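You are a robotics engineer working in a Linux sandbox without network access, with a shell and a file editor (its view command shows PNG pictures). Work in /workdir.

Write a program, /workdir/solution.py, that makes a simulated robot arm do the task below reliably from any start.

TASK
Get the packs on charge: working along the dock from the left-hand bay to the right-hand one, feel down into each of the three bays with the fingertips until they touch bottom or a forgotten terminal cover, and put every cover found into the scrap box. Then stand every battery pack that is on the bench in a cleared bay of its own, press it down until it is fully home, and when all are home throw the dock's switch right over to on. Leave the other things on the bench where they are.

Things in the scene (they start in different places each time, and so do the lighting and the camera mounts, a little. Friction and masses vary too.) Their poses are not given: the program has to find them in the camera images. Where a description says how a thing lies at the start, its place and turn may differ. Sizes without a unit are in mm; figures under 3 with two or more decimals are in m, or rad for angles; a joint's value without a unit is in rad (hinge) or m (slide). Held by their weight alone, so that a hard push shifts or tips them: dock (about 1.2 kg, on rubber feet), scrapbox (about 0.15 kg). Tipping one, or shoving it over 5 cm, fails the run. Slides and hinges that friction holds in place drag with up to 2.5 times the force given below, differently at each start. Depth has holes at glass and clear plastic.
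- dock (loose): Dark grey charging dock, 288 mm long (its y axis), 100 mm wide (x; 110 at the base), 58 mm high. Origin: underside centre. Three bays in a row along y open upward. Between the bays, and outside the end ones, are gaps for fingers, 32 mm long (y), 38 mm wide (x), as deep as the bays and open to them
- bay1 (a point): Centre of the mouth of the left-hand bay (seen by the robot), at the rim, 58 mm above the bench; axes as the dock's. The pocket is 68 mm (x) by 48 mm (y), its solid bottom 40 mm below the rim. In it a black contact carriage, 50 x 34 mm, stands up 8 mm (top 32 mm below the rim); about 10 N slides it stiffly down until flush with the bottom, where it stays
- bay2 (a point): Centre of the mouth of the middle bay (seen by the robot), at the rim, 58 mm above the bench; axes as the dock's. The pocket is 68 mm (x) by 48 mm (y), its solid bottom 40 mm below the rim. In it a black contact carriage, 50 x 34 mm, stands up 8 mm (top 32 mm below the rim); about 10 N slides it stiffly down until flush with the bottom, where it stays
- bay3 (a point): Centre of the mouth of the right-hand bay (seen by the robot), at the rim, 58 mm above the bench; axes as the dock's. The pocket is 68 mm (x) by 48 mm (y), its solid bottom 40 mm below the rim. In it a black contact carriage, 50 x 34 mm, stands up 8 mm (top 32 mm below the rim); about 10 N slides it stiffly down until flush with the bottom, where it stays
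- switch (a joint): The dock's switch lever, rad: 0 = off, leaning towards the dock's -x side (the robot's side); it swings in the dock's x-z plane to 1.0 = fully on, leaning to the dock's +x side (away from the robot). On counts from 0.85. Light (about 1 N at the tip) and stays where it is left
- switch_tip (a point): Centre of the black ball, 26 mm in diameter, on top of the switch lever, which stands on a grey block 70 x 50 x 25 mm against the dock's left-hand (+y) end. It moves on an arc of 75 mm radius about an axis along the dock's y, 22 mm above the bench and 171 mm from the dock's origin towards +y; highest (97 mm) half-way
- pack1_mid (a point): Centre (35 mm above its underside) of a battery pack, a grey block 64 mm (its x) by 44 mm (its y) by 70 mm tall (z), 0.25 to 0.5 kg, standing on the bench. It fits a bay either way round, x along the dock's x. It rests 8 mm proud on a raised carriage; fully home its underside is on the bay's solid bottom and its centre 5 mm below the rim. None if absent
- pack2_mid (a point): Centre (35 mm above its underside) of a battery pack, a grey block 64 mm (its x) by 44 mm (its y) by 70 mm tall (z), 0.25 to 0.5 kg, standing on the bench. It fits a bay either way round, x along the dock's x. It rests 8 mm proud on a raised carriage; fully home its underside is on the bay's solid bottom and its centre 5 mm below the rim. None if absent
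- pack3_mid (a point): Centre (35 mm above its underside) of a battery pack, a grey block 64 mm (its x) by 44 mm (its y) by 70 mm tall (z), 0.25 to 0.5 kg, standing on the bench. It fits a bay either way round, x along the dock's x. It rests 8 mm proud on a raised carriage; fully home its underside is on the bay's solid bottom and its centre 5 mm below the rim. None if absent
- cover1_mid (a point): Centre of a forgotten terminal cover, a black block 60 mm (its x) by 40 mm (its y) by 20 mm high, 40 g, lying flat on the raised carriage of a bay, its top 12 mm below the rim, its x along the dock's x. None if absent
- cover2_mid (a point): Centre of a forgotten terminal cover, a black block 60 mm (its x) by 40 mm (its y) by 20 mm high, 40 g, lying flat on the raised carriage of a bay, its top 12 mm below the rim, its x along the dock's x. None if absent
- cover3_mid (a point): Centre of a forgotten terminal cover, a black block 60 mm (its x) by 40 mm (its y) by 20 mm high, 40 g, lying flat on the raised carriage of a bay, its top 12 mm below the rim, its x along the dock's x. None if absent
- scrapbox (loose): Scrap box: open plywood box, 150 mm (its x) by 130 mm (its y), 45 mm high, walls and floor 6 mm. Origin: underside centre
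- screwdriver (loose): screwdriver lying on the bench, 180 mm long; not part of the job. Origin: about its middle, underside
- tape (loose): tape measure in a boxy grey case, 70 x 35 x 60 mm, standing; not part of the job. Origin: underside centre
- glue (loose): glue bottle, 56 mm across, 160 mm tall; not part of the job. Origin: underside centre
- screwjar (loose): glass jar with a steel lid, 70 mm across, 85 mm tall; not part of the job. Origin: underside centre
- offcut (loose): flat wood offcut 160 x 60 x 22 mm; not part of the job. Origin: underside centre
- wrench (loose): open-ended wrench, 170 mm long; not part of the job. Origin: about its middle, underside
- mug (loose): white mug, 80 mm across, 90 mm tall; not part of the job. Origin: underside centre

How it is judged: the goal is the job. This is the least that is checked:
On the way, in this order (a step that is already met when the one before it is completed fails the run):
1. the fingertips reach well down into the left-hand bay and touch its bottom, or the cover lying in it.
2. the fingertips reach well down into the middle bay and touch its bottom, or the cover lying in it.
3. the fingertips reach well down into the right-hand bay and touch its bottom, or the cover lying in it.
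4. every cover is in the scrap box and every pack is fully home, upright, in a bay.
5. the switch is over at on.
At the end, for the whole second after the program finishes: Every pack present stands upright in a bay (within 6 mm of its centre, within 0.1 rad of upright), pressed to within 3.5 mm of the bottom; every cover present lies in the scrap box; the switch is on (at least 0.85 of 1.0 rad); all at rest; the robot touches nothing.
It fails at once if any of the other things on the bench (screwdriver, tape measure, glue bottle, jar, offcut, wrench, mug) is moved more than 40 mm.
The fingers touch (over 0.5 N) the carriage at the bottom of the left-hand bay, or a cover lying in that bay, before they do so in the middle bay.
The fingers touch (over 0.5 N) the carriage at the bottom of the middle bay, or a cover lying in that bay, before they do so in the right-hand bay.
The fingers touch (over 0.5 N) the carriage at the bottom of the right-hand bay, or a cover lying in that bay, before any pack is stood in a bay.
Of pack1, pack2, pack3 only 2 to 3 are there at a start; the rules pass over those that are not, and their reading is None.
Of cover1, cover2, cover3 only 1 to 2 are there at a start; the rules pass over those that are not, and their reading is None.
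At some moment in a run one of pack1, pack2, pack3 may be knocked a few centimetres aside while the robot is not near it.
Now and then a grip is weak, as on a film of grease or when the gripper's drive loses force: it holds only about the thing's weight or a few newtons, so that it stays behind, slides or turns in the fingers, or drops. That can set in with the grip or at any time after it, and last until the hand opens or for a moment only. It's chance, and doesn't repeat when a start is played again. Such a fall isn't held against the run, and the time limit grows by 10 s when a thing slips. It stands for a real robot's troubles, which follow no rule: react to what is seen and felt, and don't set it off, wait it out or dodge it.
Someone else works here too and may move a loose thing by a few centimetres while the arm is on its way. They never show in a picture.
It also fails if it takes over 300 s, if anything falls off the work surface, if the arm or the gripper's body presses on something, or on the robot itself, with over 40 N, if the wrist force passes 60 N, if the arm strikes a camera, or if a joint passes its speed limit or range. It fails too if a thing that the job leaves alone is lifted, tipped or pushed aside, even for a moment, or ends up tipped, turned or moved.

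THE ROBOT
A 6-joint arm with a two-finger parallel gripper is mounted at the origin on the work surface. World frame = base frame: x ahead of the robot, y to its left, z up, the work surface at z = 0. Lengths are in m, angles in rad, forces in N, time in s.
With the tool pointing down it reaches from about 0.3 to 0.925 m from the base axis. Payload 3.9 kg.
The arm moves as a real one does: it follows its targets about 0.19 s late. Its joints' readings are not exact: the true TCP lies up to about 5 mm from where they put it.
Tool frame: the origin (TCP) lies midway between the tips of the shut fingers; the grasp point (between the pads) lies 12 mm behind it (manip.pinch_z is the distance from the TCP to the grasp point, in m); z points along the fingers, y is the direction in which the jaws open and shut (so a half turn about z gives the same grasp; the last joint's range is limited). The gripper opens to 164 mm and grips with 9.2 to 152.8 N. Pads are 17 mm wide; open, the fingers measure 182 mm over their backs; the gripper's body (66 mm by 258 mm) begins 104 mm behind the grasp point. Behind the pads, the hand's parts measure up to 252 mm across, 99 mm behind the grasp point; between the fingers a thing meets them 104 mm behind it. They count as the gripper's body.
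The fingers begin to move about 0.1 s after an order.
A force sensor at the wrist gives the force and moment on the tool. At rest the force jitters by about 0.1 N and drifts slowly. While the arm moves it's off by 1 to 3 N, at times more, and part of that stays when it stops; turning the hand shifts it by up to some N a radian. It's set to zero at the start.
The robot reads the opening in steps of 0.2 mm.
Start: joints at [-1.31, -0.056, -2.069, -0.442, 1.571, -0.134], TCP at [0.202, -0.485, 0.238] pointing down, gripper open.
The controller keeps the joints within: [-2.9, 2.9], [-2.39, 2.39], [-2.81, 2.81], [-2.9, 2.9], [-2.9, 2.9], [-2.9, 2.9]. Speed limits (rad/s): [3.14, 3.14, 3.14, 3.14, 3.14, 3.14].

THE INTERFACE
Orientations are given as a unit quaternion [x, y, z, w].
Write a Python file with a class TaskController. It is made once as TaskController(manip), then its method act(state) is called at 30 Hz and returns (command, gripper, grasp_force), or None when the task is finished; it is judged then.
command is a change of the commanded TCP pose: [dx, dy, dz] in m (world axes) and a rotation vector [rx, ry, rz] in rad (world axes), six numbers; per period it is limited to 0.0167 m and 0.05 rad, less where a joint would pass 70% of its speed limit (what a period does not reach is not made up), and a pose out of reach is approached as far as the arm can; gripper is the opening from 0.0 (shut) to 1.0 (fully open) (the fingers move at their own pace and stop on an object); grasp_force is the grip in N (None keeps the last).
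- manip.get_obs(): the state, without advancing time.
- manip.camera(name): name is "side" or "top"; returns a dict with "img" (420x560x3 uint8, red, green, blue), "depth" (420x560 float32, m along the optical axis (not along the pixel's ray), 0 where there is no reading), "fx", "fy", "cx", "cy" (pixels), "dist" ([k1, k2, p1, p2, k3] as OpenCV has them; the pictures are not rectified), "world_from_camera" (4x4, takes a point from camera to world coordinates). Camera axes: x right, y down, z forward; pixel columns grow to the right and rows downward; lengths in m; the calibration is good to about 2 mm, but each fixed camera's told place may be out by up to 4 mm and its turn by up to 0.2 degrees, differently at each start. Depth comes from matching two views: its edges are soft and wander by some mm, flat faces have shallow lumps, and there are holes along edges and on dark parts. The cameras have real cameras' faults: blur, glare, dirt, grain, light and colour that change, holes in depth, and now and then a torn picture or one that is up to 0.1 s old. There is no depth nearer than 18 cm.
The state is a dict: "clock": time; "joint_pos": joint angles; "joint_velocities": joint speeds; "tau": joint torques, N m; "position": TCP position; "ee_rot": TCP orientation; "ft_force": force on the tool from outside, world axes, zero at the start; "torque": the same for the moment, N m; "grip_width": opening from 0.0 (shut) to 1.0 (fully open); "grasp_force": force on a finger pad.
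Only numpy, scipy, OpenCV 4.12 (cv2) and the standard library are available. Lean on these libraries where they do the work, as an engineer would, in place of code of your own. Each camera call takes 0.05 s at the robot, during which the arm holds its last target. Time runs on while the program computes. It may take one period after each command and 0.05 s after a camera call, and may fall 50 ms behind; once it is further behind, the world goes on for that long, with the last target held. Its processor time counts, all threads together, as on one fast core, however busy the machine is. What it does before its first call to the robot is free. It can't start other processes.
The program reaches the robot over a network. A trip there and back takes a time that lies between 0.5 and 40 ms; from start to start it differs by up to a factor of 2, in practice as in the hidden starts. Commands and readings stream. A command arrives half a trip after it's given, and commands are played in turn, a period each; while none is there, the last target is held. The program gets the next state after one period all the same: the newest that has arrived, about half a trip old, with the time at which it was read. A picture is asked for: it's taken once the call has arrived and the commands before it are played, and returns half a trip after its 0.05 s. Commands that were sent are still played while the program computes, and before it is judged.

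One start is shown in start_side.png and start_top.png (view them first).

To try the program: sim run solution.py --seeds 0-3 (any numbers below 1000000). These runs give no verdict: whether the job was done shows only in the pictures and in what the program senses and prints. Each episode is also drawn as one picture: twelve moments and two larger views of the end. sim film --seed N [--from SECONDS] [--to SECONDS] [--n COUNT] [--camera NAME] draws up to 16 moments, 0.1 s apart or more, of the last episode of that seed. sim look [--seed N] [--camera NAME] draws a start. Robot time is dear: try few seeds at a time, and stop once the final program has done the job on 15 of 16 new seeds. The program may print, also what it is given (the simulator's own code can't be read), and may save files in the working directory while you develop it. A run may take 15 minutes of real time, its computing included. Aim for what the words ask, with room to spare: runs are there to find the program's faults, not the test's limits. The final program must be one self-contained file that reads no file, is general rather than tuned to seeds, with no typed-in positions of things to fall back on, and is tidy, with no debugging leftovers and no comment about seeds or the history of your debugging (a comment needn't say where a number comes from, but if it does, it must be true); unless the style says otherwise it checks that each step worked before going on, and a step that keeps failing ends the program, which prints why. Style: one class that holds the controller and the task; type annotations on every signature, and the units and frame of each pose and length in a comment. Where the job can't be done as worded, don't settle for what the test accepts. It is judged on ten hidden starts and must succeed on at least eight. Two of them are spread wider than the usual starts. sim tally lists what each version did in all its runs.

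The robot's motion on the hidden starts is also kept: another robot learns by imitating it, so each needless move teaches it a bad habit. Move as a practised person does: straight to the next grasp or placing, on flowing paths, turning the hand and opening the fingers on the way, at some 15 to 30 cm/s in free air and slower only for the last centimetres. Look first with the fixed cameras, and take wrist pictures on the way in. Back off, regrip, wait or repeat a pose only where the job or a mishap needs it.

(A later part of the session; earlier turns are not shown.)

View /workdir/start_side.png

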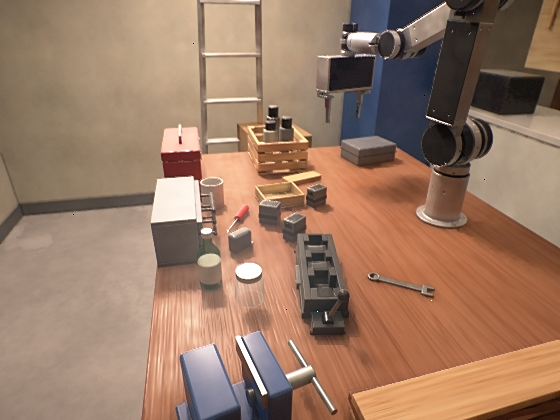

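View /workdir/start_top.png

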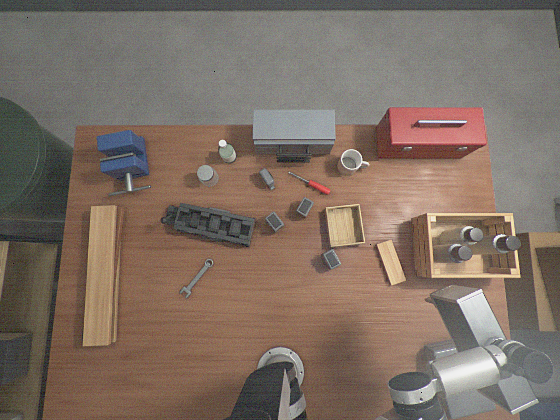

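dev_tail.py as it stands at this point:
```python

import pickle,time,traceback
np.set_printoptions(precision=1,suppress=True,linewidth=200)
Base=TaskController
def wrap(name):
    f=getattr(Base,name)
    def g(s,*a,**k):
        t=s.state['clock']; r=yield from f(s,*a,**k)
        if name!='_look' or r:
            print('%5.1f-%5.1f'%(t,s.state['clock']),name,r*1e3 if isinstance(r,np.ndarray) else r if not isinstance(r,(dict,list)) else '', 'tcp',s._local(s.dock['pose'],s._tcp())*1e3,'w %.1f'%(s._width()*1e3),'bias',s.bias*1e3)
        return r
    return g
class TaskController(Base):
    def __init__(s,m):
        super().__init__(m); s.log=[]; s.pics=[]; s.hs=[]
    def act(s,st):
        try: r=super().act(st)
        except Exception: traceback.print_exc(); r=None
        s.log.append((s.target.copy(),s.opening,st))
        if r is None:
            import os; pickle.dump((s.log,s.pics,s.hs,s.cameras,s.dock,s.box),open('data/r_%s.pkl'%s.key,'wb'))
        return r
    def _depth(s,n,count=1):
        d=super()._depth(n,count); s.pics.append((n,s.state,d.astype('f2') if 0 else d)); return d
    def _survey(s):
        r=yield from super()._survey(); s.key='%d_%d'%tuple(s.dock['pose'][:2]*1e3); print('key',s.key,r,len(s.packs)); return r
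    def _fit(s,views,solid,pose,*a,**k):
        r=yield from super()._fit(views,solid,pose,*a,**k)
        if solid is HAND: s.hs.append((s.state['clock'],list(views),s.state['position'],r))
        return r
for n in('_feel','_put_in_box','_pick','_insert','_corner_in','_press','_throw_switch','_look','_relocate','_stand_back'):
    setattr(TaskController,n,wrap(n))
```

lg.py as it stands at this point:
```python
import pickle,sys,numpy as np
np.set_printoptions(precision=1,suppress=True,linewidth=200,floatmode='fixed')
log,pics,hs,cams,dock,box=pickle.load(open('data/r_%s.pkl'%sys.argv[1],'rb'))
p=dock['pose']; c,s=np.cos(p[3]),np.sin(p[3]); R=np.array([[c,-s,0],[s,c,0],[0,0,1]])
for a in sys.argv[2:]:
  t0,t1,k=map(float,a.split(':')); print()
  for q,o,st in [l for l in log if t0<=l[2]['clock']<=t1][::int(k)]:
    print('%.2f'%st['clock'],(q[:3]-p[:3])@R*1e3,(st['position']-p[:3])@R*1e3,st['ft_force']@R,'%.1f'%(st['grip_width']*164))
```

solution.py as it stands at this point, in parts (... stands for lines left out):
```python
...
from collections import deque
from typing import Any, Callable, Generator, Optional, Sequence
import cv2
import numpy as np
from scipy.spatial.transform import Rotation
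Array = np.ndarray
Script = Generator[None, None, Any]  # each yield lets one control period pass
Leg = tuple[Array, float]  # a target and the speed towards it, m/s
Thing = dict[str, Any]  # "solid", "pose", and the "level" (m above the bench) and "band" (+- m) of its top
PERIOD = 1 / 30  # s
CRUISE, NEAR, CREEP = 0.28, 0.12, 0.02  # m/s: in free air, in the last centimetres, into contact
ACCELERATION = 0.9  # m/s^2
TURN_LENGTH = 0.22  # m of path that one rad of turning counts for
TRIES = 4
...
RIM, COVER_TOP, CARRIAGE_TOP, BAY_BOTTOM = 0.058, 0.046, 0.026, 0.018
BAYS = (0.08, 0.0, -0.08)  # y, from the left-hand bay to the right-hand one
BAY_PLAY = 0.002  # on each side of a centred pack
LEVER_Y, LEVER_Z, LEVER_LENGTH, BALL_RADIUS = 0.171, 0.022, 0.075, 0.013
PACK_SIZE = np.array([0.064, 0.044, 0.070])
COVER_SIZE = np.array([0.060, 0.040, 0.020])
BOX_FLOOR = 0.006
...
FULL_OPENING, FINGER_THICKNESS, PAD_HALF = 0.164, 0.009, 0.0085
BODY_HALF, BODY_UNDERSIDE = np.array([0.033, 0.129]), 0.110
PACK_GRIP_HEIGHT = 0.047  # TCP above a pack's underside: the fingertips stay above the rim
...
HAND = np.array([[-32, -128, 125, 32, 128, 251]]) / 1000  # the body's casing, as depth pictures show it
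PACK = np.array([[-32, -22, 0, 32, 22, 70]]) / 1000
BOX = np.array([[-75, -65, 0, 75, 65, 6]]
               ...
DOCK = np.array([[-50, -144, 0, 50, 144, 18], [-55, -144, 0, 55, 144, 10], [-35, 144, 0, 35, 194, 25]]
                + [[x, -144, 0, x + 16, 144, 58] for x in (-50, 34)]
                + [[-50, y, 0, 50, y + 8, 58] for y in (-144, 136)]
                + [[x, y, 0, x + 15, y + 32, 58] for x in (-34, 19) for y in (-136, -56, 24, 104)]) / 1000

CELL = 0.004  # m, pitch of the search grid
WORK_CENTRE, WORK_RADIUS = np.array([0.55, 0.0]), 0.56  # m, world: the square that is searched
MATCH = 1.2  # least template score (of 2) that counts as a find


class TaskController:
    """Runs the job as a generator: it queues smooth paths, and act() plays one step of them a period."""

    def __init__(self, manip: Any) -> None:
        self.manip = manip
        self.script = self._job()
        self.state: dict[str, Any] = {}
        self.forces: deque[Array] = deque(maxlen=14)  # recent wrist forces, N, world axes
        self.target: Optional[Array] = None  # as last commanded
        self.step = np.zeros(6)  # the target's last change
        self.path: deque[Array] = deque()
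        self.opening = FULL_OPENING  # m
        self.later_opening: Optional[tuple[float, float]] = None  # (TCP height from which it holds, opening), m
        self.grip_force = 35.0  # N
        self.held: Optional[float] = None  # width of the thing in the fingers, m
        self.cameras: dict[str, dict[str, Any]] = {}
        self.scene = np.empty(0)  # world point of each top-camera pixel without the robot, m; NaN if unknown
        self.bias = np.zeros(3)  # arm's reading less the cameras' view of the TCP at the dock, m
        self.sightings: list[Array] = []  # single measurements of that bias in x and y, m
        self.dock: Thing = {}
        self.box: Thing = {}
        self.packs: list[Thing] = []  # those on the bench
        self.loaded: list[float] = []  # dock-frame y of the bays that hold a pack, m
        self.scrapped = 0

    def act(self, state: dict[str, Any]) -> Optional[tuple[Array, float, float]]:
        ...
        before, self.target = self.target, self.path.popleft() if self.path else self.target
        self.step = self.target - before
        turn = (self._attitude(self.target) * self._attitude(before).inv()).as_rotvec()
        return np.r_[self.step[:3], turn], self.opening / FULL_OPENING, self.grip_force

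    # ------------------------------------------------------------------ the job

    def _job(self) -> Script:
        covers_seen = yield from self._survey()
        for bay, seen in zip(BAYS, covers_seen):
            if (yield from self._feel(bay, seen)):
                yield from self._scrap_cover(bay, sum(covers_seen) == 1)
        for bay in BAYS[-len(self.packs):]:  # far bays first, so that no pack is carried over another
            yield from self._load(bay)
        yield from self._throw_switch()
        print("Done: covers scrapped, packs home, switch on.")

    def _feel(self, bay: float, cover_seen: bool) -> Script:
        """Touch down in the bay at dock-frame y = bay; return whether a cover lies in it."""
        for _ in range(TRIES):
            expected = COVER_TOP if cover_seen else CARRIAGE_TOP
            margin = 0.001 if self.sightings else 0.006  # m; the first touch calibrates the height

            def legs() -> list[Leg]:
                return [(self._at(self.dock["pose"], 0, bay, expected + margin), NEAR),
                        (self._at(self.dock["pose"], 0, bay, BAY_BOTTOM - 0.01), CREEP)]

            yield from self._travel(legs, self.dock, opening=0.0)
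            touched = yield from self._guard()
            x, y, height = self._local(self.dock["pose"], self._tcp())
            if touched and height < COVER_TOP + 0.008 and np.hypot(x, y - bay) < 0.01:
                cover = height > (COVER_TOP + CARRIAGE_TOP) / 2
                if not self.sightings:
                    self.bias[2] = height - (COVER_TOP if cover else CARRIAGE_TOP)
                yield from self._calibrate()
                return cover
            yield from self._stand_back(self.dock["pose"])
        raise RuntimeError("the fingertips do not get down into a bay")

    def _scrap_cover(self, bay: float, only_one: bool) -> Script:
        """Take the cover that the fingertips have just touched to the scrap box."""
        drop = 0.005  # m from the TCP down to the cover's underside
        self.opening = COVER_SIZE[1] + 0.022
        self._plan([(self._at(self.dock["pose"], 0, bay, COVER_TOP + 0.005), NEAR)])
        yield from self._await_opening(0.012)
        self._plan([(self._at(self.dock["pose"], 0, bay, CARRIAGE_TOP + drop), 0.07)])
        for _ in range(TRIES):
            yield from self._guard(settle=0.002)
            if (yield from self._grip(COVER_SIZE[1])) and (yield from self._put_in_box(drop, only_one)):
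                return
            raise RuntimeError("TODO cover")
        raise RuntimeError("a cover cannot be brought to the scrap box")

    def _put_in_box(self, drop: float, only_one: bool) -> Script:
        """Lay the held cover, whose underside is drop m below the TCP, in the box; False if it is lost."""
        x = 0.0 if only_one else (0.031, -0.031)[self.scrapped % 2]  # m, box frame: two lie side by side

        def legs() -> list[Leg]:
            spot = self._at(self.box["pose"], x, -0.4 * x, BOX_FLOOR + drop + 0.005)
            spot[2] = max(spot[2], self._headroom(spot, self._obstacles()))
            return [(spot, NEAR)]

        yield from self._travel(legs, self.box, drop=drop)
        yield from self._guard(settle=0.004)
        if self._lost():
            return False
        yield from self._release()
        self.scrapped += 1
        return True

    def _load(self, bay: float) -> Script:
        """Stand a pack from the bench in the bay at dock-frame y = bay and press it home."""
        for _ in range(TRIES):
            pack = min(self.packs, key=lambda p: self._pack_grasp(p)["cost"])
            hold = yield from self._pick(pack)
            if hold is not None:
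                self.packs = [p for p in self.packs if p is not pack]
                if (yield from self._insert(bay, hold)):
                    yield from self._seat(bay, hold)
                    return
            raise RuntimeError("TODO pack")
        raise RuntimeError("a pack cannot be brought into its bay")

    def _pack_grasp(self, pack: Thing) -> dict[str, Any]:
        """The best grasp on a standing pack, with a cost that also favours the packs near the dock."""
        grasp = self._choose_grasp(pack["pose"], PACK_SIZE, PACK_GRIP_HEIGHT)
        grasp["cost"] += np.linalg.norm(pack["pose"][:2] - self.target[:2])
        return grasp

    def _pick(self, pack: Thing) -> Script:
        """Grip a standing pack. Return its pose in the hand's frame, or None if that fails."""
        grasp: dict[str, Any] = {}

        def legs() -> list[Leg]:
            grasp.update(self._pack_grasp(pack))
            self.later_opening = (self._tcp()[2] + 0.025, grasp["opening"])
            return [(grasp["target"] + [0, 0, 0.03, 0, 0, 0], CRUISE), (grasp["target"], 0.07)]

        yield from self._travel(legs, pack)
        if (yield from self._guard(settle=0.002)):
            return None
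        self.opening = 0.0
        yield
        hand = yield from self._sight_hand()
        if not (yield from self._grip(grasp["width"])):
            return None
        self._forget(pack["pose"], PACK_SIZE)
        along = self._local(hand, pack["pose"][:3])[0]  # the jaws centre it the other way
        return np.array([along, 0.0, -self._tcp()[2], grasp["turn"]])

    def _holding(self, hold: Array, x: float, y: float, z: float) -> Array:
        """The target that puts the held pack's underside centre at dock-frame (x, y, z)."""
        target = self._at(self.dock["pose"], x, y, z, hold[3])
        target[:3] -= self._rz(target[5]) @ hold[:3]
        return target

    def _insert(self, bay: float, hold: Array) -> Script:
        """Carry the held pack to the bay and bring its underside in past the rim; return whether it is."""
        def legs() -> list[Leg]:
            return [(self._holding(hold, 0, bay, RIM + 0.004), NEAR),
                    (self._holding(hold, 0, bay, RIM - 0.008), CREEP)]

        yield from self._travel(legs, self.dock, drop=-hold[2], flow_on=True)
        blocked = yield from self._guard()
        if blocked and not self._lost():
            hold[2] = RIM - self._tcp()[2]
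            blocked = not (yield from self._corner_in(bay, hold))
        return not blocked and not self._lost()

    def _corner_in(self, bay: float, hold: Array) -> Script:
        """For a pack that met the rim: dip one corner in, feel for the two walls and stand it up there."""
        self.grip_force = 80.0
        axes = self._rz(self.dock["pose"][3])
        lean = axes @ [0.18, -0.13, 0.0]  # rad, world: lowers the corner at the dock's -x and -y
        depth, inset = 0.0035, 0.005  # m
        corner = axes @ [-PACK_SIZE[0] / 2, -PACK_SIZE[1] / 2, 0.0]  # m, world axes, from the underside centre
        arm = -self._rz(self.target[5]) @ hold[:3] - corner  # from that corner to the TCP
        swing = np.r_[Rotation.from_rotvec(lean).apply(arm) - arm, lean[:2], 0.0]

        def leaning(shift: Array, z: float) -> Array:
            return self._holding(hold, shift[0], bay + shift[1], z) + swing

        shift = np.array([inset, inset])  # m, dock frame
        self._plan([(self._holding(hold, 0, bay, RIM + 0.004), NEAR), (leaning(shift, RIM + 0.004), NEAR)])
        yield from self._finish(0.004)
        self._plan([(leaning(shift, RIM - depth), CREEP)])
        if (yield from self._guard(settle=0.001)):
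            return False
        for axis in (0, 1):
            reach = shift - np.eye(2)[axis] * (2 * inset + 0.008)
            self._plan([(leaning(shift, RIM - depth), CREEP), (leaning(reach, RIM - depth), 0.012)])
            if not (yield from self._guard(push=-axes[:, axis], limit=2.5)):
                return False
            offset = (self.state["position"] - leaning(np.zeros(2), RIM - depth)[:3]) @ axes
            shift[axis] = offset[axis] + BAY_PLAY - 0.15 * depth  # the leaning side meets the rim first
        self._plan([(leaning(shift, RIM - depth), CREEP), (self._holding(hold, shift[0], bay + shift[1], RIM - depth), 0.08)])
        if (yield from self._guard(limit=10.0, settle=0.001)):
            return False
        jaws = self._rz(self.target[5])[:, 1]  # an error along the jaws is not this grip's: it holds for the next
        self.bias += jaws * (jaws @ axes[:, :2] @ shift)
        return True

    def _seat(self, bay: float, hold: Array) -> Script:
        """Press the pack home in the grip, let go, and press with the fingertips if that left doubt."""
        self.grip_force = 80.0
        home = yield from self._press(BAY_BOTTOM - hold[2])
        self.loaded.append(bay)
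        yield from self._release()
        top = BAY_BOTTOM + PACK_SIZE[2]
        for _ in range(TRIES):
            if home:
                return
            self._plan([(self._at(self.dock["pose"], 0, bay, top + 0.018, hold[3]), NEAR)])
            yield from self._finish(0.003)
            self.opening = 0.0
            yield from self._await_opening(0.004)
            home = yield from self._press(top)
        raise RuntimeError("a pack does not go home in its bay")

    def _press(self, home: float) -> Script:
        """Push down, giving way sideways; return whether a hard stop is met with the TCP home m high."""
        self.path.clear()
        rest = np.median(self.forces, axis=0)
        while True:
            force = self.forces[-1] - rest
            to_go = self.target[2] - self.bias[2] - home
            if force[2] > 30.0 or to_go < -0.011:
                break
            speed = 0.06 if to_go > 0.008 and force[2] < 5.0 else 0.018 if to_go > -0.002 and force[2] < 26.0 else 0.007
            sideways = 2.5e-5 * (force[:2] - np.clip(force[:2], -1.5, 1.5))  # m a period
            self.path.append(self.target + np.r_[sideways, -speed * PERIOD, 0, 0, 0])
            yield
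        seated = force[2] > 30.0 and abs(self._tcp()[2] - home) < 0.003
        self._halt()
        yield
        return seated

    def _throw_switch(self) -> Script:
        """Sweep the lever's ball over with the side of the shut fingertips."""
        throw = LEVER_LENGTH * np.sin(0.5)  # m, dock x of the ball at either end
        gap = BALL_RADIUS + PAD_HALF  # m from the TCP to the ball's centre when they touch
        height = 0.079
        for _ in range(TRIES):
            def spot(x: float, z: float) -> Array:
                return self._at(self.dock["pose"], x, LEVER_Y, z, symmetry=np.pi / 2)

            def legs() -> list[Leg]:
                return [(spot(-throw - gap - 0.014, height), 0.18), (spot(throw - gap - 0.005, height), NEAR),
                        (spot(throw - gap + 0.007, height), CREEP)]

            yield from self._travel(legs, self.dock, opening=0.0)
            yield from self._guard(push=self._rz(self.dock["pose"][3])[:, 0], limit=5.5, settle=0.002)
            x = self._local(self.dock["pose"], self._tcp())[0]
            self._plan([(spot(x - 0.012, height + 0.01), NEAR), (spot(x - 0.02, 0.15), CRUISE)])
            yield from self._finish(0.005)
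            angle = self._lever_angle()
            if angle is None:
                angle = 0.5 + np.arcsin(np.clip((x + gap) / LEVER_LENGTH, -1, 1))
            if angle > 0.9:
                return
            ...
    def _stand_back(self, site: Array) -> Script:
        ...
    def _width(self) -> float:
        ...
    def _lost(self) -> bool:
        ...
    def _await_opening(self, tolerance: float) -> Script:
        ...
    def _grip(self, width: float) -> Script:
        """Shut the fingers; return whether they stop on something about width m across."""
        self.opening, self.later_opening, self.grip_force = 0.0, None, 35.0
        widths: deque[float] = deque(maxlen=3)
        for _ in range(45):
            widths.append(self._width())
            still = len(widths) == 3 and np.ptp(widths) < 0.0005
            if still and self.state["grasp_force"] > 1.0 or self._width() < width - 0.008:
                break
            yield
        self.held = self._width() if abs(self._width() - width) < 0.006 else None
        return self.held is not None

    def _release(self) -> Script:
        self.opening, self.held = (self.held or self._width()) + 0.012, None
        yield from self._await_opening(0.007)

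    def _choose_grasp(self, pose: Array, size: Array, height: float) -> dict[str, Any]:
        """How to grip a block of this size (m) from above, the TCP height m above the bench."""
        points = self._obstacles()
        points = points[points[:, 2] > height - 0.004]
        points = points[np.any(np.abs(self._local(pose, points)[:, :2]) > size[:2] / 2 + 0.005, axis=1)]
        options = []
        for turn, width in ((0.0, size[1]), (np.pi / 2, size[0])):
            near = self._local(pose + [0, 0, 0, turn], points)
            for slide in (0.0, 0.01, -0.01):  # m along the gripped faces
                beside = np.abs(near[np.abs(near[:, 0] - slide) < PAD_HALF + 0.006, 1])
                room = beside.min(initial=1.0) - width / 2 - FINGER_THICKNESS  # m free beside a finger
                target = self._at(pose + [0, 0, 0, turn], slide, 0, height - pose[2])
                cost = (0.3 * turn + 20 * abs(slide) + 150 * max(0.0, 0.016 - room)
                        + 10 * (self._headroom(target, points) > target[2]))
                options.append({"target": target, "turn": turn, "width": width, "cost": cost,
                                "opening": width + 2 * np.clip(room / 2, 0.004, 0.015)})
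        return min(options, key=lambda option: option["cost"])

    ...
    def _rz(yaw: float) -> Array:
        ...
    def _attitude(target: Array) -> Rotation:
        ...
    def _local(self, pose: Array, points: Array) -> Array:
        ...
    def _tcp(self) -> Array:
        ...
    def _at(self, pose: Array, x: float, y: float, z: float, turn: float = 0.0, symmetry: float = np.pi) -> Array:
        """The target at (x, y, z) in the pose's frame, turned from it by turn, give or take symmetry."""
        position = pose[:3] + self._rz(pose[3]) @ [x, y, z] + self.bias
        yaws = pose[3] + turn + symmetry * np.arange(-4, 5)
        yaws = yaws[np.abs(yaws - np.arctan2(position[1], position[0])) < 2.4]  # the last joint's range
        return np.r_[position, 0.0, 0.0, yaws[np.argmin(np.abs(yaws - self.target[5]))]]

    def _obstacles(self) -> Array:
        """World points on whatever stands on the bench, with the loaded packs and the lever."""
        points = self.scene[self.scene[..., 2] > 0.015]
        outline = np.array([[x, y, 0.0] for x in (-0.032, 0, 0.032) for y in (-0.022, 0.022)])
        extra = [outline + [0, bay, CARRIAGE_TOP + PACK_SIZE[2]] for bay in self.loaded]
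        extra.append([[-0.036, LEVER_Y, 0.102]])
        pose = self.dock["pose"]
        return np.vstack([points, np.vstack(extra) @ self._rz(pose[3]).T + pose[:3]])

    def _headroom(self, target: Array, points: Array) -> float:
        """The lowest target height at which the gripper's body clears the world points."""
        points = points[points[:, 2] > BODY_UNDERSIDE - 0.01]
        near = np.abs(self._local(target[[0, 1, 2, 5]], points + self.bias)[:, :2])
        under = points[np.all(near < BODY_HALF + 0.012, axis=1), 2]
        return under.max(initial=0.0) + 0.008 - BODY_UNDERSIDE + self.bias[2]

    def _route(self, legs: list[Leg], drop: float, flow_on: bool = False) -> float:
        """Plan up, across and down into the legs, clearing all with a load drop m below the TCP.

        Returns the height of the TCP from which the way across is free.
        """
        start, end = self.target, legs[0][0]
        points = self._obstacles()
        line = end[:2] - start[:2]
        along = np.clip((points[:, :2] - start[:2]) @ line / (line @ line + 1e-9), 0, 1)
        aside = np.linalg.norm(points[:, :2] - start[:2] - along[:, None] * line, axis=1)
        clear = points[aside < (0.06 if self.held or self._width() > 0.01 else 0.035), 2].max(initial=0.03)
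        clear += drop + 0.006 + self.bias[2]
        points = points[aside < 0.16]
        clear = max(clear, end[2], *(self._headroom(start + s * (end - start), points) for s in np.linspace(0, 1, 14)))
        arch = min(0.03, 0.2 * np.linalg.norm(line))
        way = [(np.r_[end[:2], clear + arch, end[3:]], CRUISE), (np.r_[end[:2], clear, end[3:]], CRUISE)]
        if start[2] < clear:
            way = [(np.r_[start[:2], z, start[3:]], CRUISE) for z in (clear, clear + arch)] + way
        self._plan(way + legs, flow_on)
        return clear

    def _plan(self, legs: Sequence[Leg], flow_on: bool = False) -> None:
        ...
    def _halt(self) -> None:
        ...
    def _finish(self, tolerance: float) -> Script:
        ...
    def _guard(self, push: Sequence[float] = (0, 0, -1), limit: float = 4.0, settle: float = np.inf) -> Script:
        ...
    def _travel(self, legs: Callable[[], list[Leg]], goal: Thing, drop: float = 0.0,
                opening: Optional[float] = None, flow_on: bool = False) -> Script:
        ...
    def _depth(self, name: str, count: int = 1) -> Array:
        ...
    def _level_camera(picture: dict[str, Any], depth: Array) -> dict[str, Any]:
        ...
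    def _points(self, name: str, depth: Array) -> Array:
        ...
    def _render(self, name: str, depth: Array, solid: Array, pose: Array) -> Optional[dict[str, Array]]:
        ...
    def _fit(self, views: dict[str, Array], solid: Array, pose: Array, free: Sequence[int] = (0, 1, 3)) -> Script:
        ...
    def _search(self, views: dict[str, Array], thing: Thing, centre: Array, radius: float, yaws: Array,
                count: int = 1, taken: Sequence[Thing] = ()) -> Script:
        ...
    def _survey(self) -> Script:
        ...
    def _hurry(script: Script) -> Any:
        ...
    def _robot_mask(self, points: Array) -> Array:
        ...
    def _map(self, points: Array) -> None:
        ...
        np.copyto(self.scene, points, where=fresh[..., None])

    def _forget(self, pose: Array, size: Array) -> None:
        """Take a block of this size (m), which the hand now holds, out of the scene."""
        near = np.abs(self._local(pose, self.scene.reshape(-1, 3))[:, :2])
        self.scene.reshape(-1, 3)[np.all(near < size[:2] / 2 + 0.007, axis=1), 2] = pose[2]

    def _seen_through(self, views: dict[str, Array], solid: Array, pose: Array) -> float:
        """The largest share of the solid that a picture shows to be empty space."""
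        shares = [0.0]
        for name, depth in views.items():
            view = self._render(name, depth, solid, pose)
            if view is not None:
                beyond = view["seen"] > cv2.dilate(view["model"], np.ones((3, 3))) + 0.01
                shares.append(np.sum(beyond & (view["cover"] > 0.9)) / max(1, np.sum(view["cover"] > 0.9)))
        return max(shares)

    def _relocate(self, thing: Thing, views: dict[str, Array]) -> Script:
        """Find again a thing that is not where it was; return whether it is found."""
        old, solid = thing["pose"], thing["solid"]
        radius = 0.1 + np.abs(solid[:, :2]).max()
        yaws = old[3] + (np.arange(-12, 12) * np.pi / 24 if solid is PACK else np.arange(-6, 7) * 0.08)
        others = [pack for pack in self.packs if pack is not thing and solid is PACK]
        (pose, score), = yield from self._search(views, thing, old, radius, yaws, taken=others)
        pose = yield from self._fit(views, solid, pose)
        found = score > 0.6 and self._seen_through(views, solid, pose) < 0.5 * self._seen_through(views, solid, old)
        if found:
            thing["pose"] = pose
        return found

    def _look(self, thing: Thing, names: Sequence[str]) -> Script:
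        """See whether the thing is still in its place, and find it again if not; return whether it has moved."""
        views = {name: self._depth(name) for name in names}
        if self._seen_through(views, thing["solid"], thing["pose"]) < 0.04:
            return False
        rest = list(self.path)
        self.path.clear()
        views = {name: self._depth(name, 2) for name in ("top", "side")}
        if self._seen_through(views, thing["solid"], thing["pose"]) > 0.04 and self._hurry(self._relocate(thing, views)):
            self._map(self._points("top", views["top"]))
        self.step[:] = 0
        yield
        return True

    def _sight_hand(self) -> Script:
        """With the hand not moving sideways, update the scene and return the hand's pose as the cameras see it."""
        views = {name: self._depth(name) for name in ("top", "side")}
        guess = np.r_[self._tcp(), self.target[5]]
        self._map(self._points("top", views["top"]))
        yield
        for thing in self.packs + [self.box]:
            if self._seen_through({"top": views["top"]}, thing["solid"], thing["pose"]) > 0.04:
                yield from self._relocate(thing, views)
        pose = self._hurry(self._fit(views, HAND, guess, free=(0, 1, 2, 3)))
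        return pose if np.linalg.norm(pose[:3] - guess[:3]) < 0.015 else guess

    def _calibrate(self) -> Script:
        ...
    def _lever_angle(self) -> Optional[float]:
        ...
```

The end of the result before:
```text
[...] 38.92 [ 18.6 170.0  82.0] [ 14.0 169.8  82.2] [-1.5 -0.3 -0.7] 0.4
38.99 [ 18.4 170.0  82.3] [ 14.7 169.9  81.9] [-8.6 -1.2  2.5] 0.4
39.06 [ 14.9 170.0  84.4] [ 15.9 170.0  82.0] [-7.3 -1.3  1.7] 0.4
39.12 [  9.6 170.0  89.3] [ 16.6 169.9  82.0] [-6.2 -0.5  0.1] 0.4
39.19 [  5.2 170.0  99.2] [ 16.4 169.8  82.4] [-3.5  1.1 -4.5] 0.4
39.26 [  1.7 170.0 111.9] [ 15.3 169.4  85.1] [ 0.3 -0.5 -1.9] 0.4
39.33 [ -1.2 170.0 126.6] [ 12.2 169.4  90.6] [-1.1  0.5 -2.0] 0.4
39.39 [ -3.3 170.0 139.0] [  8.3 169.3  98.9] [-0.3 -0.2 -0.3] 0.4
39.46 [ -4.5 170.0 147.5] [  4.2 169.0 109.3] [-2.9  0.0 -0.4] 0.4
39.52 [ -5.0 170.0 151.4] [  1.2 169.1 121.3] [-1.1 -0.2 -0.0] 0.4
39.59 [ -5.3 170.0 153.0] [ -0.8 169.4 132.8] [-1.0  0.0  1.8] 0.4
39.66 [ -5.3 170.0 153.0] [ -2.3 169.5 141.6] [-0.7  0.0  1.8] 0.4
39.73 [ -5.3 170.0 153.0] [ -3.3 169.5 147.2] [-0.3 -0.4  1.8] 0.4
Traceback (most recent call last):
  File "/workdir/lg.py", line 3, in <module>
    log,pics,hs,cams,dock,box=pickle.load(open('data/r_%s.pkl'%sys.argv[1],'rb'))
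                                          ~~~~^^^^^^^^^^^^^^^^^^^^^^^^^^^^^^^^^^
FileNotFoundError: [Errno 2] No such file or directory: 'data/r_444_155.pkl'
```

```bash
cd /workdir; cat > ed.py <<'E'
import re
def sub(a,b,n=1):
    s=open('solution.py').read(); assert s.count(a)>=1,a; assert n!=1 or s.count(a)==1,('multi',a); open('solution.py','w').write(s.replace(a,b))
def method(name,text):
    s=open('solution.py').read()
    m=re.search(r'(    @staticmethod\n)?    def %s\(.*?(?=\n    def |\n    @staticmethod|\n    # -----|\Z)'%name,s,re.S); assert m,name
    open('solution.py','w').write(s[:m.start()]+(text.strip('\n')+'\n' if text else '')+s[m.end()+(0 if text else 1):])
E
cat > e1.py <<'E'
from ed import *
sub("TRIES = 4\n","CARRY_GRIP, FIRM_GRIP = 24.0, 80.0  # N\nTRIES = 4\n")
sub("self.grip_force = 35.0  # N","self.grip_force = CARRY_GRIP")
sub("self.grip_force = 80.0","self.grip_force = FIRM_GRIP",0)
sub("0.0, None, 35.0","0.0, None, CARRY_GRIP")
sub("        self.cameras: dict","        self.drop = 0.0  # how far that thing hangs below the TCP, m\n        self.cameras: dict")
method('_job','''
    def _job(self) -> Script:
        covers_seen = yield from self._survey()
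        for bay, seen in zip(BAYS, covers_seen):
            if (yield from self._feel(bay, seen)):
                yield from self._scrap_cover(bay, sum(covers_seen) == 1)
        for bay in BAYS[-len(self.packs):]:  # far bays first, so that no pack is carried over another
            yield from self._load(bay)
        yield from self._throw_switch()
        print("Done: covers scrapped, packs home, switch on.")
''')
method('_scrap_cover','''
    def _scrap_cover(self, bay: float, only_one: bool) -> Script:
        """Take the cover that the fingertips have just touched to the scrap box."""
        dock = self.dock["pose"]
        pose, size = np.r_[dock[:3] + self._rz(dock[3]) @ [0, bay, CARRIAGE_TOP], dock[3]], COVER_SIZE
        self.opening = COVER_SIZE[1] + 0.022
        self._plan([(self._at(pose, 0, 0, size[2] + 0.005), NEAR)])
        yield from self._await_opening(0.012)
        self._plan([(self._at(pose, 0, 0, 0.004), 0.06)])
        for _ in range(TRIES):
            yield from self._guard(settle=0.002)
            self._forget(pose, size)
            if (yield from self._grip(0.016, 0.068, pose[2])) and (yield from self._put_in_box(only_one)):
                return
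            pose, size = self._block((yield from self._find_dropped()))
            if np.all(np.abs(self._local(self.box["pose"], pose[:3])) < [0.062, 0.052, 0.02]):
                self.scrapped += 1
                return
            grasp = self._choose_grasp(pose, size, max(pose[2] + size[2] - 0.015, 0.004))
            self.opening = grasp["opening"]
            self._route([(grasp["target"] + [0, 0, 0.02, 0, 0, 0], NEAR), (grasp["target"], CREEP)])
        raise RuntimeError("a cover cannot be brought to the scrap box")
''')
method('_put_in_box','''
    def _put_in_box(self, only_one: bool) -> Script:
        """Lay the held cover in the scrap box; return False if it is lost on the way."""
        x = 0.0 if only_one else (0.031, -0.031)[self.scrapped % 2]  # m, box frame: two lie side by side

        def legs() -> list[Leg]:
            spot = self._at(self.box["pose"], x, -0.4 * x, BOX_FLOOR + self.drop + 0.006)
            spot[2] = max(spot[2], self._headroom(spot, self._obstacles()))
            return [(spot, NEAR)]

        yield from self._travel(legs, self.box)
        yield from self._guard(settle=0.004)
        if self._lost():
            return False
        yield from self._release()
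        self.scrapped += 1
        return True
''')
method('_load','''
    def _load(self, bay: float) -> Script:
        """Stand a pack from the bench in the bay at dock-frame y = bay and press it home."""
        for _ in range(TRIES + 2):
            pack = min(self.packs, key=lambda p: self._pack_grasp(p)["cost"])
            hold = yield from self._pick(pack)
            if hold is None:
                yield from self._let_go()
                yield from self._stand_back(pack["pose"])
                continue
            self.packs = [other for other in self.packs if other is not pack]
            if (yield from self._insert(bay, hold)):
                yield from self._seat(bay, hold)
                return
            if not self._lost():  # it will not go in as it is held
                yield from self._set_down(pack["pose"], hold)
            if np.linalg.norm(self._tcp() + [0, 0, hold[2]] - pack["pose"][:3]) < 0.05 and self._lost():
                yield from self._let_go()  # it has stayed behind
            else:
                pack["pose"] = yield from self._recover_pack()
            self.packs.append(pack)
            x, y, z = self._local(self.dock["pose"], pack["pose"][:3])
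            if np.hypot(x, y - bay) < 0.008 and z < RIM - 0.02:  # it has fallen into the bay
                self.packs.pop()
                self.loaded.append(bay)
                yield from self._press_with_fingertips(bay)
                return
        raise RuntimeError("a pack cannot be brought into its bay")

    def _set_down(self, pose: Array, hold: Array) -> Script:
        """Stand the held pack on the bench at the pose and let go."""
        target = self._at(pose, 0, 0, -pose[2], hold[3])
        target[:3] -= self._rz(target[5]) @ hold[:3]
        self._route([(target + [0, 0, 0.015, 0, 0, 0], NEAR), (target - [0, 0, 0.01, 0, 0, 0], CREEP)])
        yield from self._guard(settle=0.002)
        yield from self._release()

    def _recover_pack(self) -> Script:
        """Find the pack that has left the hand; return its pose."""
        pose, size = self._block((yield from self._find_dropped()), PACK_SIZE)
        if size[2] < PACK_SIZE[2]:
            raise RuntimeError("TODO toppled")
        return self._hurry(self._fit({"top": self._depth("top")}, PACK, pose))
''')
sub('PACK_SIZE, PACK_GRIP_HEIGHT)','PACK_SIZE, pack["pose"][2] + PACK_GRIP_HEIGHT)')
method('_pick','''
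    def _pick(self, pack: Thing) -> Script:
        """Grip a standing pack. Return its pose in the hand's frame, or None if that fails."""
        grasp: dict[str, Any] = {}

        def legs() -> list[Leg]:
            grasp.update(self._pack_grasp(pack))
            self.later_opening = (min(self._tcp()[2] + 0.025, 0.09), grasp["opening"])
            above, past = (grasp["target"] + [0, 0, z, 0, 0, 0] for z in (0.027, 0.015))  # either side of its top
            sure = pack["in_sight"] and grasp["room"] > 0.014
            return [(above, CRUISE), (past, NEAR if sure else CREEP), (grasp["target"], NEAR)]

        yield from self._travel(legs, pack)
        if (yield from self._guard(settle=0.003)):
            return None
        self.opening, self.grip_force = 0.0, CARRY_GRIP
        yield
        hand = yield from self._sight_hand()
        if not (yield from self._grip(grasp["width"] - 0.004, grasp["width"] + 0.004, pack["pose"][2])):
            return None
        self._forget(pack["pose"], PACK_SIZE)
        along = self._local(hand, pack["pose"][:3])[0]  # the jaws centre it the other way
        return np.array([along, 0.0, -self.drop, grasp["turn"]])
''')
sub("self.dock, drop=-hold[2], flow_on=True)","self.dock, flow_on=True)")
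method('_seat','''
    def _seat(self, bay: float, hold: Array) -> Script:
        """Press the pack home in the grip and let go."""
        self.grip_force = FIRM_GRIP
        home = yield from self._press(BAY_BOTTOM - hold[2])
        self.loaded.append(bay)
        yield from self._release()
        if not home:
            yield from self._press_with_fingertips(bay)

    def _press_with_fingertips(self, bay: float) -> Script:
        """Press on the top of the pack in the bay, which also measures how far down it is."""
        top = BAY_BOTTOM + PACK_SIZE[2]
        for _ in range(TRIES):
            self._route([(self._at(self.dock["pose"], 0, bay, top + 0.018, symmetry=np.pi / 2), NEAR)])
            yield from self._finish(0.003)
            self.opening = 0.0
            yield from self._await_opening(0.004)
            if (yield from self._press(top)):
                return
        raise RuntimeError("a pack does not go home in its bay")
''')
method('_press','''
    def _press(self, home: float) -> Script:
        """Push down, giving way sideways; return whether a hard stop is met with the TCP home m high.

        The arm is stiff, so the speed falls as the carriage's drag rises and as the stop comes near.
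        """
        self.path.clear()
        rest, touching = np.median(self.forces, axis=0), False
        while True:
            force = self.forces[-1] - rest
            above = self._tcp()[2] - home
            rise = self.forces[-1][2] - np.median(list(self.forces)[-6:-2], axis=0)[2]
            stopped = force[2] > 30.0 or (abs(above) < 0.0025 and force[2] > 11.0 and rise > 4.5)
            if stopped or above < -0.006:
                break
            target = self.target.copy()
            if force[2] > 5.0 and not touching:
                touching, target[2] = True, max(target[2], self.state["position"][2] - 0.004)
            to_go = target[2] - self.bias[2] - home
            speed = np.interp(force[2], (8, 22), (0.012, 0.005)) if touching else 0.045 if to_go > 0.006 else 0.015
            target[2] -= (speed if to_go > -0.001 else 0.005) * PERIOD
            target[:2] += 3e-5 * (force[:2] - np.clip(force[:2], -1.5, 1.5))
            self.path.append(target)
            yield
        self._halt((0, 0, 0.001))
        yield
        return stopped and abs(above) < 0.0025
''')
method('_stand_back','''
    # ------------------------------------------------------------------ mishaps

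    def _let_go(self) -> Script:
        """Stop, and open the fingers a little from wherever they are."""
        self._halt()
        self.opening, self.later_opening = max(self.opening, self._width() + 0.012), None
        self.held, self.drop = None, 0.0
        yield from self._finish(0.004)

    def _stand_back(self, site: Array) -> Script:
        """Swing aside so that the top camera sees the world point site, and find the things again."""
        swing = -0.55 if site[1] > 0.05 else 0.55  # rad about the base
        spot = np.r_[self._rz(swing) @ np.r_[site[:2], 0.16 + self.drop], 0, 0, self.target[5]]
        self._route([(self._at(spot[[0, 1, 2, 5]], 0, 0, 0), CRUISE)])
        yield from self._finish(0.01)
        views = {name: self._depth(name, 3) for name in ("top", "side")}
        for thing in [self.dock, self.box] + self.packs:
            if self._evidence(views, thing["solid"], thing["pose"])[1] > MOVED:
                self._hurry(self._relocate(thing, views))
        self._map(self._points("top", views["top"]))

    def _find_dropped(self) -> Script:
        """Look for what has left the hand; return the world points that the top camera sees on it."""
        site, before = self._tcp(), self.scene[..., 2].copy()
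        yield from self._let_go()
        yield from self._stand_back(site)
        new = self.scene[..., 2] - before > 0.009
        in_bays = [self._bay_pose(bay, BAY_BOTTOM) for bay in self.loaded]
        for pose in [pack["pose"] for pack in self.packs] + in_bays:
            near = self._local(pose, self.scene) - [0, 0, PACK_SIZE[2] / 2]
            new &= ~np.all(np.abs(near) < PACK_SIZE / 2 + 0.006, axis=-1)
        new = cv2.morphologyEx(new.astype(np.uint8), cv2.MORPH_OPEN, np.ones((3, 3)))
        count, labels = cv2.connectedComponents(new)
        blobs = [self.scene[labels == label] for label in range(1, count)]
        blobs = [blob for blob in blobs if len(blob) > 40 and np.linalg.norm(blob.mean(axis=0)[:2] - site[:2]) < 0.3]
        if not blobs:
            raise RuntimeError("a thing has dropped from the fingers and cannot be found")
        return max(blobs, key=lambda blob: len(blob) / (0.1 + np.linalg.norm(blob.mean(axis=0)[:2] - site[:2])))

    @staticmethod
    def _block(points: Array, size: Array = COVER_SIZE) -> tuple[Array, Array]:
        """The pose of a block of this size (m) from world points on it, and its size as it now lies."""
        top = np.percentile(points[:, 2], 70)
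        centre, sides, degrees = cv2.minAreaRect(points[points[:, 2] > top - 0.011, :2].astype(np.float32))
        yaw = np.radians(degrees) + (sides[0] < sides[1]) * np.pi / 2
        lies = [np.r_[np.sort(np.delete(size, up))[::-1], size[up]] for up in range(3)]
        lying = min(lies, key=lambda lie: np.abs(lie[:2] - sorted(sides)[::-1]).sum()
                    + min(abs(top - lie[2]), 0.006) + 2 * max(0.0, lie[2] - top))
        return np.r_[centre, max(top - lying[2], 0.0), yaw], lying
''')
sub('''        dock = self.dock["pose"]
        pose, size = np.r_[dock[:3] + self._rz(dock[3]) @ [0, bay, CARRIAGE_TOP], dock[3]], COVER_SIZE''','''        pose, size = self._bay_pose(bay, CARRIAGE_TOP), COVER_SIZE''')
sub('''    def _obstacles(''','''    def _bay_pose(self, bay: float, z: float) -> Array:
        """The pose of a thing that stands z m above the bench in the bay at dock-frame y = bay."""
        dock = self.dock["pose"]
        return np.r_[dock[:3] + self._rz(dock[3]) @ [0, bay, z], dock[3]]

    def _obstacles(''')
method('_grip','''
    def _grip(self, least: float, most: float, underside: float) -> Script:
        """Shut the fingers on a thing that stands underside m high; return whether its width is in range."""
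        self.opening, self.later_opening, self.grip_force = 0.0, None, CARRY_GRIP
        widths: deque[float] = deque(maxlen=3)
        for _ in range(45):
            widths.append(self._width())
            still = len(widths) == 3 and np.ptp(widths) < 0.0005 and self.state["grasp_force"] > 0.5
            if still or self._width() < least:
                break
            yield
        if least < self._width() < most:
            self.held, self.drop = self._width(), self._tcp()[2] - underside
        return self.held is not None
''')
sub("self.opening, self.held = (self.held or self._width()) + 0.012, None","self.opening, self.held, self.drop = (self.held or self._width()) + 0.012, None, 0.0")
sub('''"cost": cost,''','''"room": room, "cost": cost,''')
sub("legs: list[Leg], drop: float, flow_on","legs: list[Leg], flow_on")
sub("clearing all with a load drop m below the TCP.","so that the hand and its load clear everything.")
sub("clear += drop +","clear += self.drop +")
method('_halt','''
    def _halt(self, back_off: Sequence[float] = (0, 0, 0)) -> None:
        """Drop the path and take the target back to where the arm is, plus a world shift in m."""
        self.path.clear()
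        self.path.append(np.r_[self.state["position"] + back_off, self.target[3:]])
''')
method('_travel','''
    def _travel(self, legs: Callable[[], list[Leg]], goal: Thing, opening: Optional[float] = None,
                flow_on: bool = False) -> Script:
        """Set off for the legs, and return as the way down begins. A look on the way in re-aims them."""
        goal["in_sight"] = True
        for _ in range(TRIES):
            way = legs()
            clear = self._route(way, flow_on)
            if opening is not None:
                self.later_opening = (clear - 0.01, opening)
            end = way[0][0][:2]
            if goal is self.dock and np.linalg.norm(end - self.target[:2]) < 0.1:
                return
            while np.linalg.norm(end - self.target[:2]) > 0.03 and not self._lost():
                yield
            if self._lost():
                return
            seen, missing = self._evidence({"side": self._depth("side")}, goal["solid"], goal["pose"])
            if missing < MOVED:
                if seen < 0.3 and goal["solid"] is PACK:
                    goal["in_sight"] = False
                    self._route(legs(), flow_on)
                return
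            self.path.clear()
            yield
            views = {name: self._depth(name, 2) for name in ("top", "side")}
            if self._evidence(views, goal["solid"], goal["pose"])[1] > MOVED and not self._hurry(self._relocate(goal, views)):
                yield from self._stand_back(goal["pose"])
        raise RuntimeError("a thing is not where it was and cannot be found again")
''')
method('_look','')
method('_seen_through','''
    def _evidence(self, views: dict[str, Array], solid: Array, pose: Array) -> Array:
        """The largest shares of the solid that a picture shows to be there, and to be empty space."""
        shares = [(0.0, 0.0)]
        for name, depth in views.items():
            view = self._render(name, depth, solid, pose)
            if view is not None and view["cover"].max() > 0.9:
                there = np.abs(view["seen"] - view["model"]) < 0.01
                empty = view["seen"] > cv2.dilate(view["model"], np.ones((3, 3))) + 0.01
                shares.append([np.mean(mask[view["cover"] > 0.9]) for mask in (there, empty)])
        return np.max(shares, axis=0)
''')
sub('''        (pose, score), = yield from self._search(views, thing, old, radius, yaws, taken=others)
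        pose = yield from self._fit(views, solid, pose)
        found = score > 0.6 and self._seen_through(views, solid, pose) < 0.5 * self._seen_through(views, solid, old)
        if found:
            thing["pose"] = pose
        return found''','''        (pose, _), = yield from self._search(views, thing, old, radius, yaws, taken=others)
        if self._evidence({"top": views["top"]}, solid, pose)[0] > 0.7:
            views = {"top": views["top"]}  # the truer of the two where it has a clear view
        pose = yield from self._fit(views, solid, pose)
        seen, missing = self._evidence(views, solid, pose)
        if seen < 0.45 or missing > MOVED:
            return False
        if solid is PACK:
            self._forget(old, PACK_SIZE)
        thing["pose"] = pose
        return True''')
sub('''        self._map(self._points("top", views["top"]))
        yield
        for thing in self.packs + [self.box]:
            if self._seen_through({"top": views["top"]}, thing["solid"], thing["pose"]) > 0.04:
                yield from self._relocate(thing, views)
''','''        points = self._points("top", views["top"])
        yield
        for thing in self.packs + [self.box]:
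            if self._evidence({"top": views["top"]}, thing["solid"], thing["pose"])[1] > MOVED:
                yield from self._relocate(thing, views)
        self._map(points)
''')
sub("counts as a find\n","counts as a find\nMOVED = 0.04  # share of a thing that must look empty for it to count as moved\n")
sub("which the hand now holds,","which has left its place,")
E
python e1.py
cat > dev_tail.py <<'E'

import pickle,time,traceback,os
np.set_printoptions(precision=1,suppress=True,linewidth=200)
Base=TaskController
def wrap(name):
    f=getattr(Base,name)
    def g(s,*a,**k):
        t=s.state['clock']; r=yield from f(s,*a,**k)
        s.rec('ev',name,t,s.state['clock'],r,s.state['position'],s.bias.copy(),s.dock['pose'],s.target)
        if name in QUIET and r is not False and r is not None or name=='_feel': return r
        print('%5.1f-%5.1f'%(t,s.state['clock']),name,r*1e3 if isinstance(r,np.ndarray) and r.size<7 else r if isinstance(r,(bool,np.bool_)) else '', 'tcp',s._local(s.dock['pose'],s._tcp())*1e3,'w %.1f'%(s._width()*1e3),'bias',s.bias*1e3)
        return r
    return g
QUIET=('_put_in_box','_pick','_insert','_press')
class TaskController(Base):
    def __init__(s,m):
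        super().__init__(m); s.buf=[]; s.f=None
    def rec(s,*a):
        s.buf.append(a)
        if s.f:
            for b in s.buf: pickle.dump(b,s.f)
            s.f.flush(); s.buf=[]
    def act(s,st):
        try: r=super().act(st)
        except Exception: print(traceback.format_exc()); r=None
        s.rec('st',s.target.copy(),s.opening,st)
        return r
    def _depth(s,n,count=1):
        d=super()._depth(n,count); s.rec('pic',n,s.state,s.target,d); return d
    def _survey(s):
        r=yield from super()._survey(); s.key='%d_%d'%tuple(s.dock['pose'][:2]*100); print('key',s.key,r,len(s.packs))
        s.f=open('data/r_%s.pkl'%s.key,'wb'); s.rec('init',s.cameras,s.dock,s.box,s.packs); return r
for n in QUIET+('_feel','_corner_in','_relocate','_stand_back','_find_dropped','_recover_pack','_press_with_fingertips','_set_down'):
    setattr(TaskController,n,wrap(n))
E
cat > lg.py <<'E'
import pickle,sys,numpy as np
np.set_printoptions(precision=1,suppress=True,linewidth=200,floatmode='fixed')
def read(key):
    f=open('data/r_%s.pkl'%key,'rb'); L={}
    while 1:
        try: a=pickle.load(f)
        except Exception: return L
        L.setdefault(a[0],[]).append(a[1:])
if __name__=='__main__':
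 L=read(sys.argv[1]); p=L['init'][0][1]['pose']; c,s=np.cos(p[3]),np.sin(p[3]); R=np.array([[c,-s,0],[s,c,0],[0,0,1]])
 for a in sys.argv[2:]:
  t0,t1,k=map(float,a.split(':')); print()
  for q,o,st in [l for l in L['st'] if t0<=l[2]['clock']<=t1][::int(k)]:
    print('%.2f'%st['clock'],(q[:3]-p[:3])@R*1e3,(st['position']-p[:3])@R*1e3,st['ft_force']@R,'%.1f'%(st['grip_width']*164))
E
rm data/r_*; cat solution.py dev_tail.py > dev.py; sim run dev.py --seeds 2-5
```

```text
seed 2: ran (55.07 s, 0.57 s of it while the program computed)
  peaks (forces smoothed over 0.04 s; joint_speed as a share of its limit): {'wrist_N': 42.09, 'joint_speed': 0.38}; upsets: ['pack1 was moved 19 mm at 9.3 s']
  printed:
    key 44_15 [False, True, False] 3
     14.0- 14.2 _relocate True tcp [  0.1 -80.4  25. ] w 0.4 bias [-1.8 -1.5  2.7]
     18.9- 22.9 _corner_in True tcp [ -1.4  79.1 102.4] w 43.4 bias [-1.5 -0.6  2.7]
     30.0- 33.9 _corner_in True tcp [  1.   -0.8 101.9] w 43.4 bias [-1.8 -2.2  2.7]
     35.3- 37.4 _press_with_fingertips  tcp [ 1.1  0.3 88.4] w 0.4 bias [-1.8 -2.2  2.7]
     44.3- 48.1 _corner_in True tcp [  0.3 -78.5 102.4] w 63.6 bias [-1.4 -2.3  2.7]
    Done: covers scrapped, packs home, switch on.
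seed 3: ran (35.53 s, 0.52 s of it while the program computed)
  peaks (forces smoothed over 0.04 s; joint_speed as a share of its limit): {'wrist_N': 23.74, 'joint_speed': 0.32}; upsets: ['pack1 was moved 25 mm at 2.7 s']
  printed:
    key 53_24 [True, False, False] 2
      5.2-  5.4 _relocate True tcp [-0.4 79.6 45.2] w 0.4 bias [-0.6  1.5  3.2]
    Done: covers scrapped, packs home, switch on.
seed 4: ran (38.53 s, 0.53 s of it while the program computed)
  peaks (forces smoothed over 0.04 s; joint_speed as a share of its limit): {'wrist_N': 28.97, 'joint_speed': 0.25}
  printed:
    key 60_12 [False, False, True] 2
     25.2- 29.4 _corner_in True tcp [ -1.4 -80.8 102.6] w 43.9 bias [4.  1.3 3.3]
    Done: covers scrapped, packs home, switch on.
seed 5: ran (39.39 s, 0.53 s of it while the program computed)
  peaks (forces smoothed over 0.04 s; joint_speed as a share of its limit): {'wrist_N': 35.13, 'joint_speed': 0.28}
  printed:
    key 53_22 [True, False, False] 2
     28.4- 32.5 _corner_in True tcp [ -1.4 -80.9 102.5] w 43.4 bias [2.9 1.3 3.2]
    Done: covers scrapped, packs home, switch on.
seed 2 drawn, picture: /workdir/pics/film_25_2.png
seed 3 drawn, picture: /workdir/pics/film_25_3.png
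seed 4 drawn, picture: /workdir/pics/film_25_4.png
seed 5 drawn, picture: /workdir/pics/film_25_5.png
4 run
```

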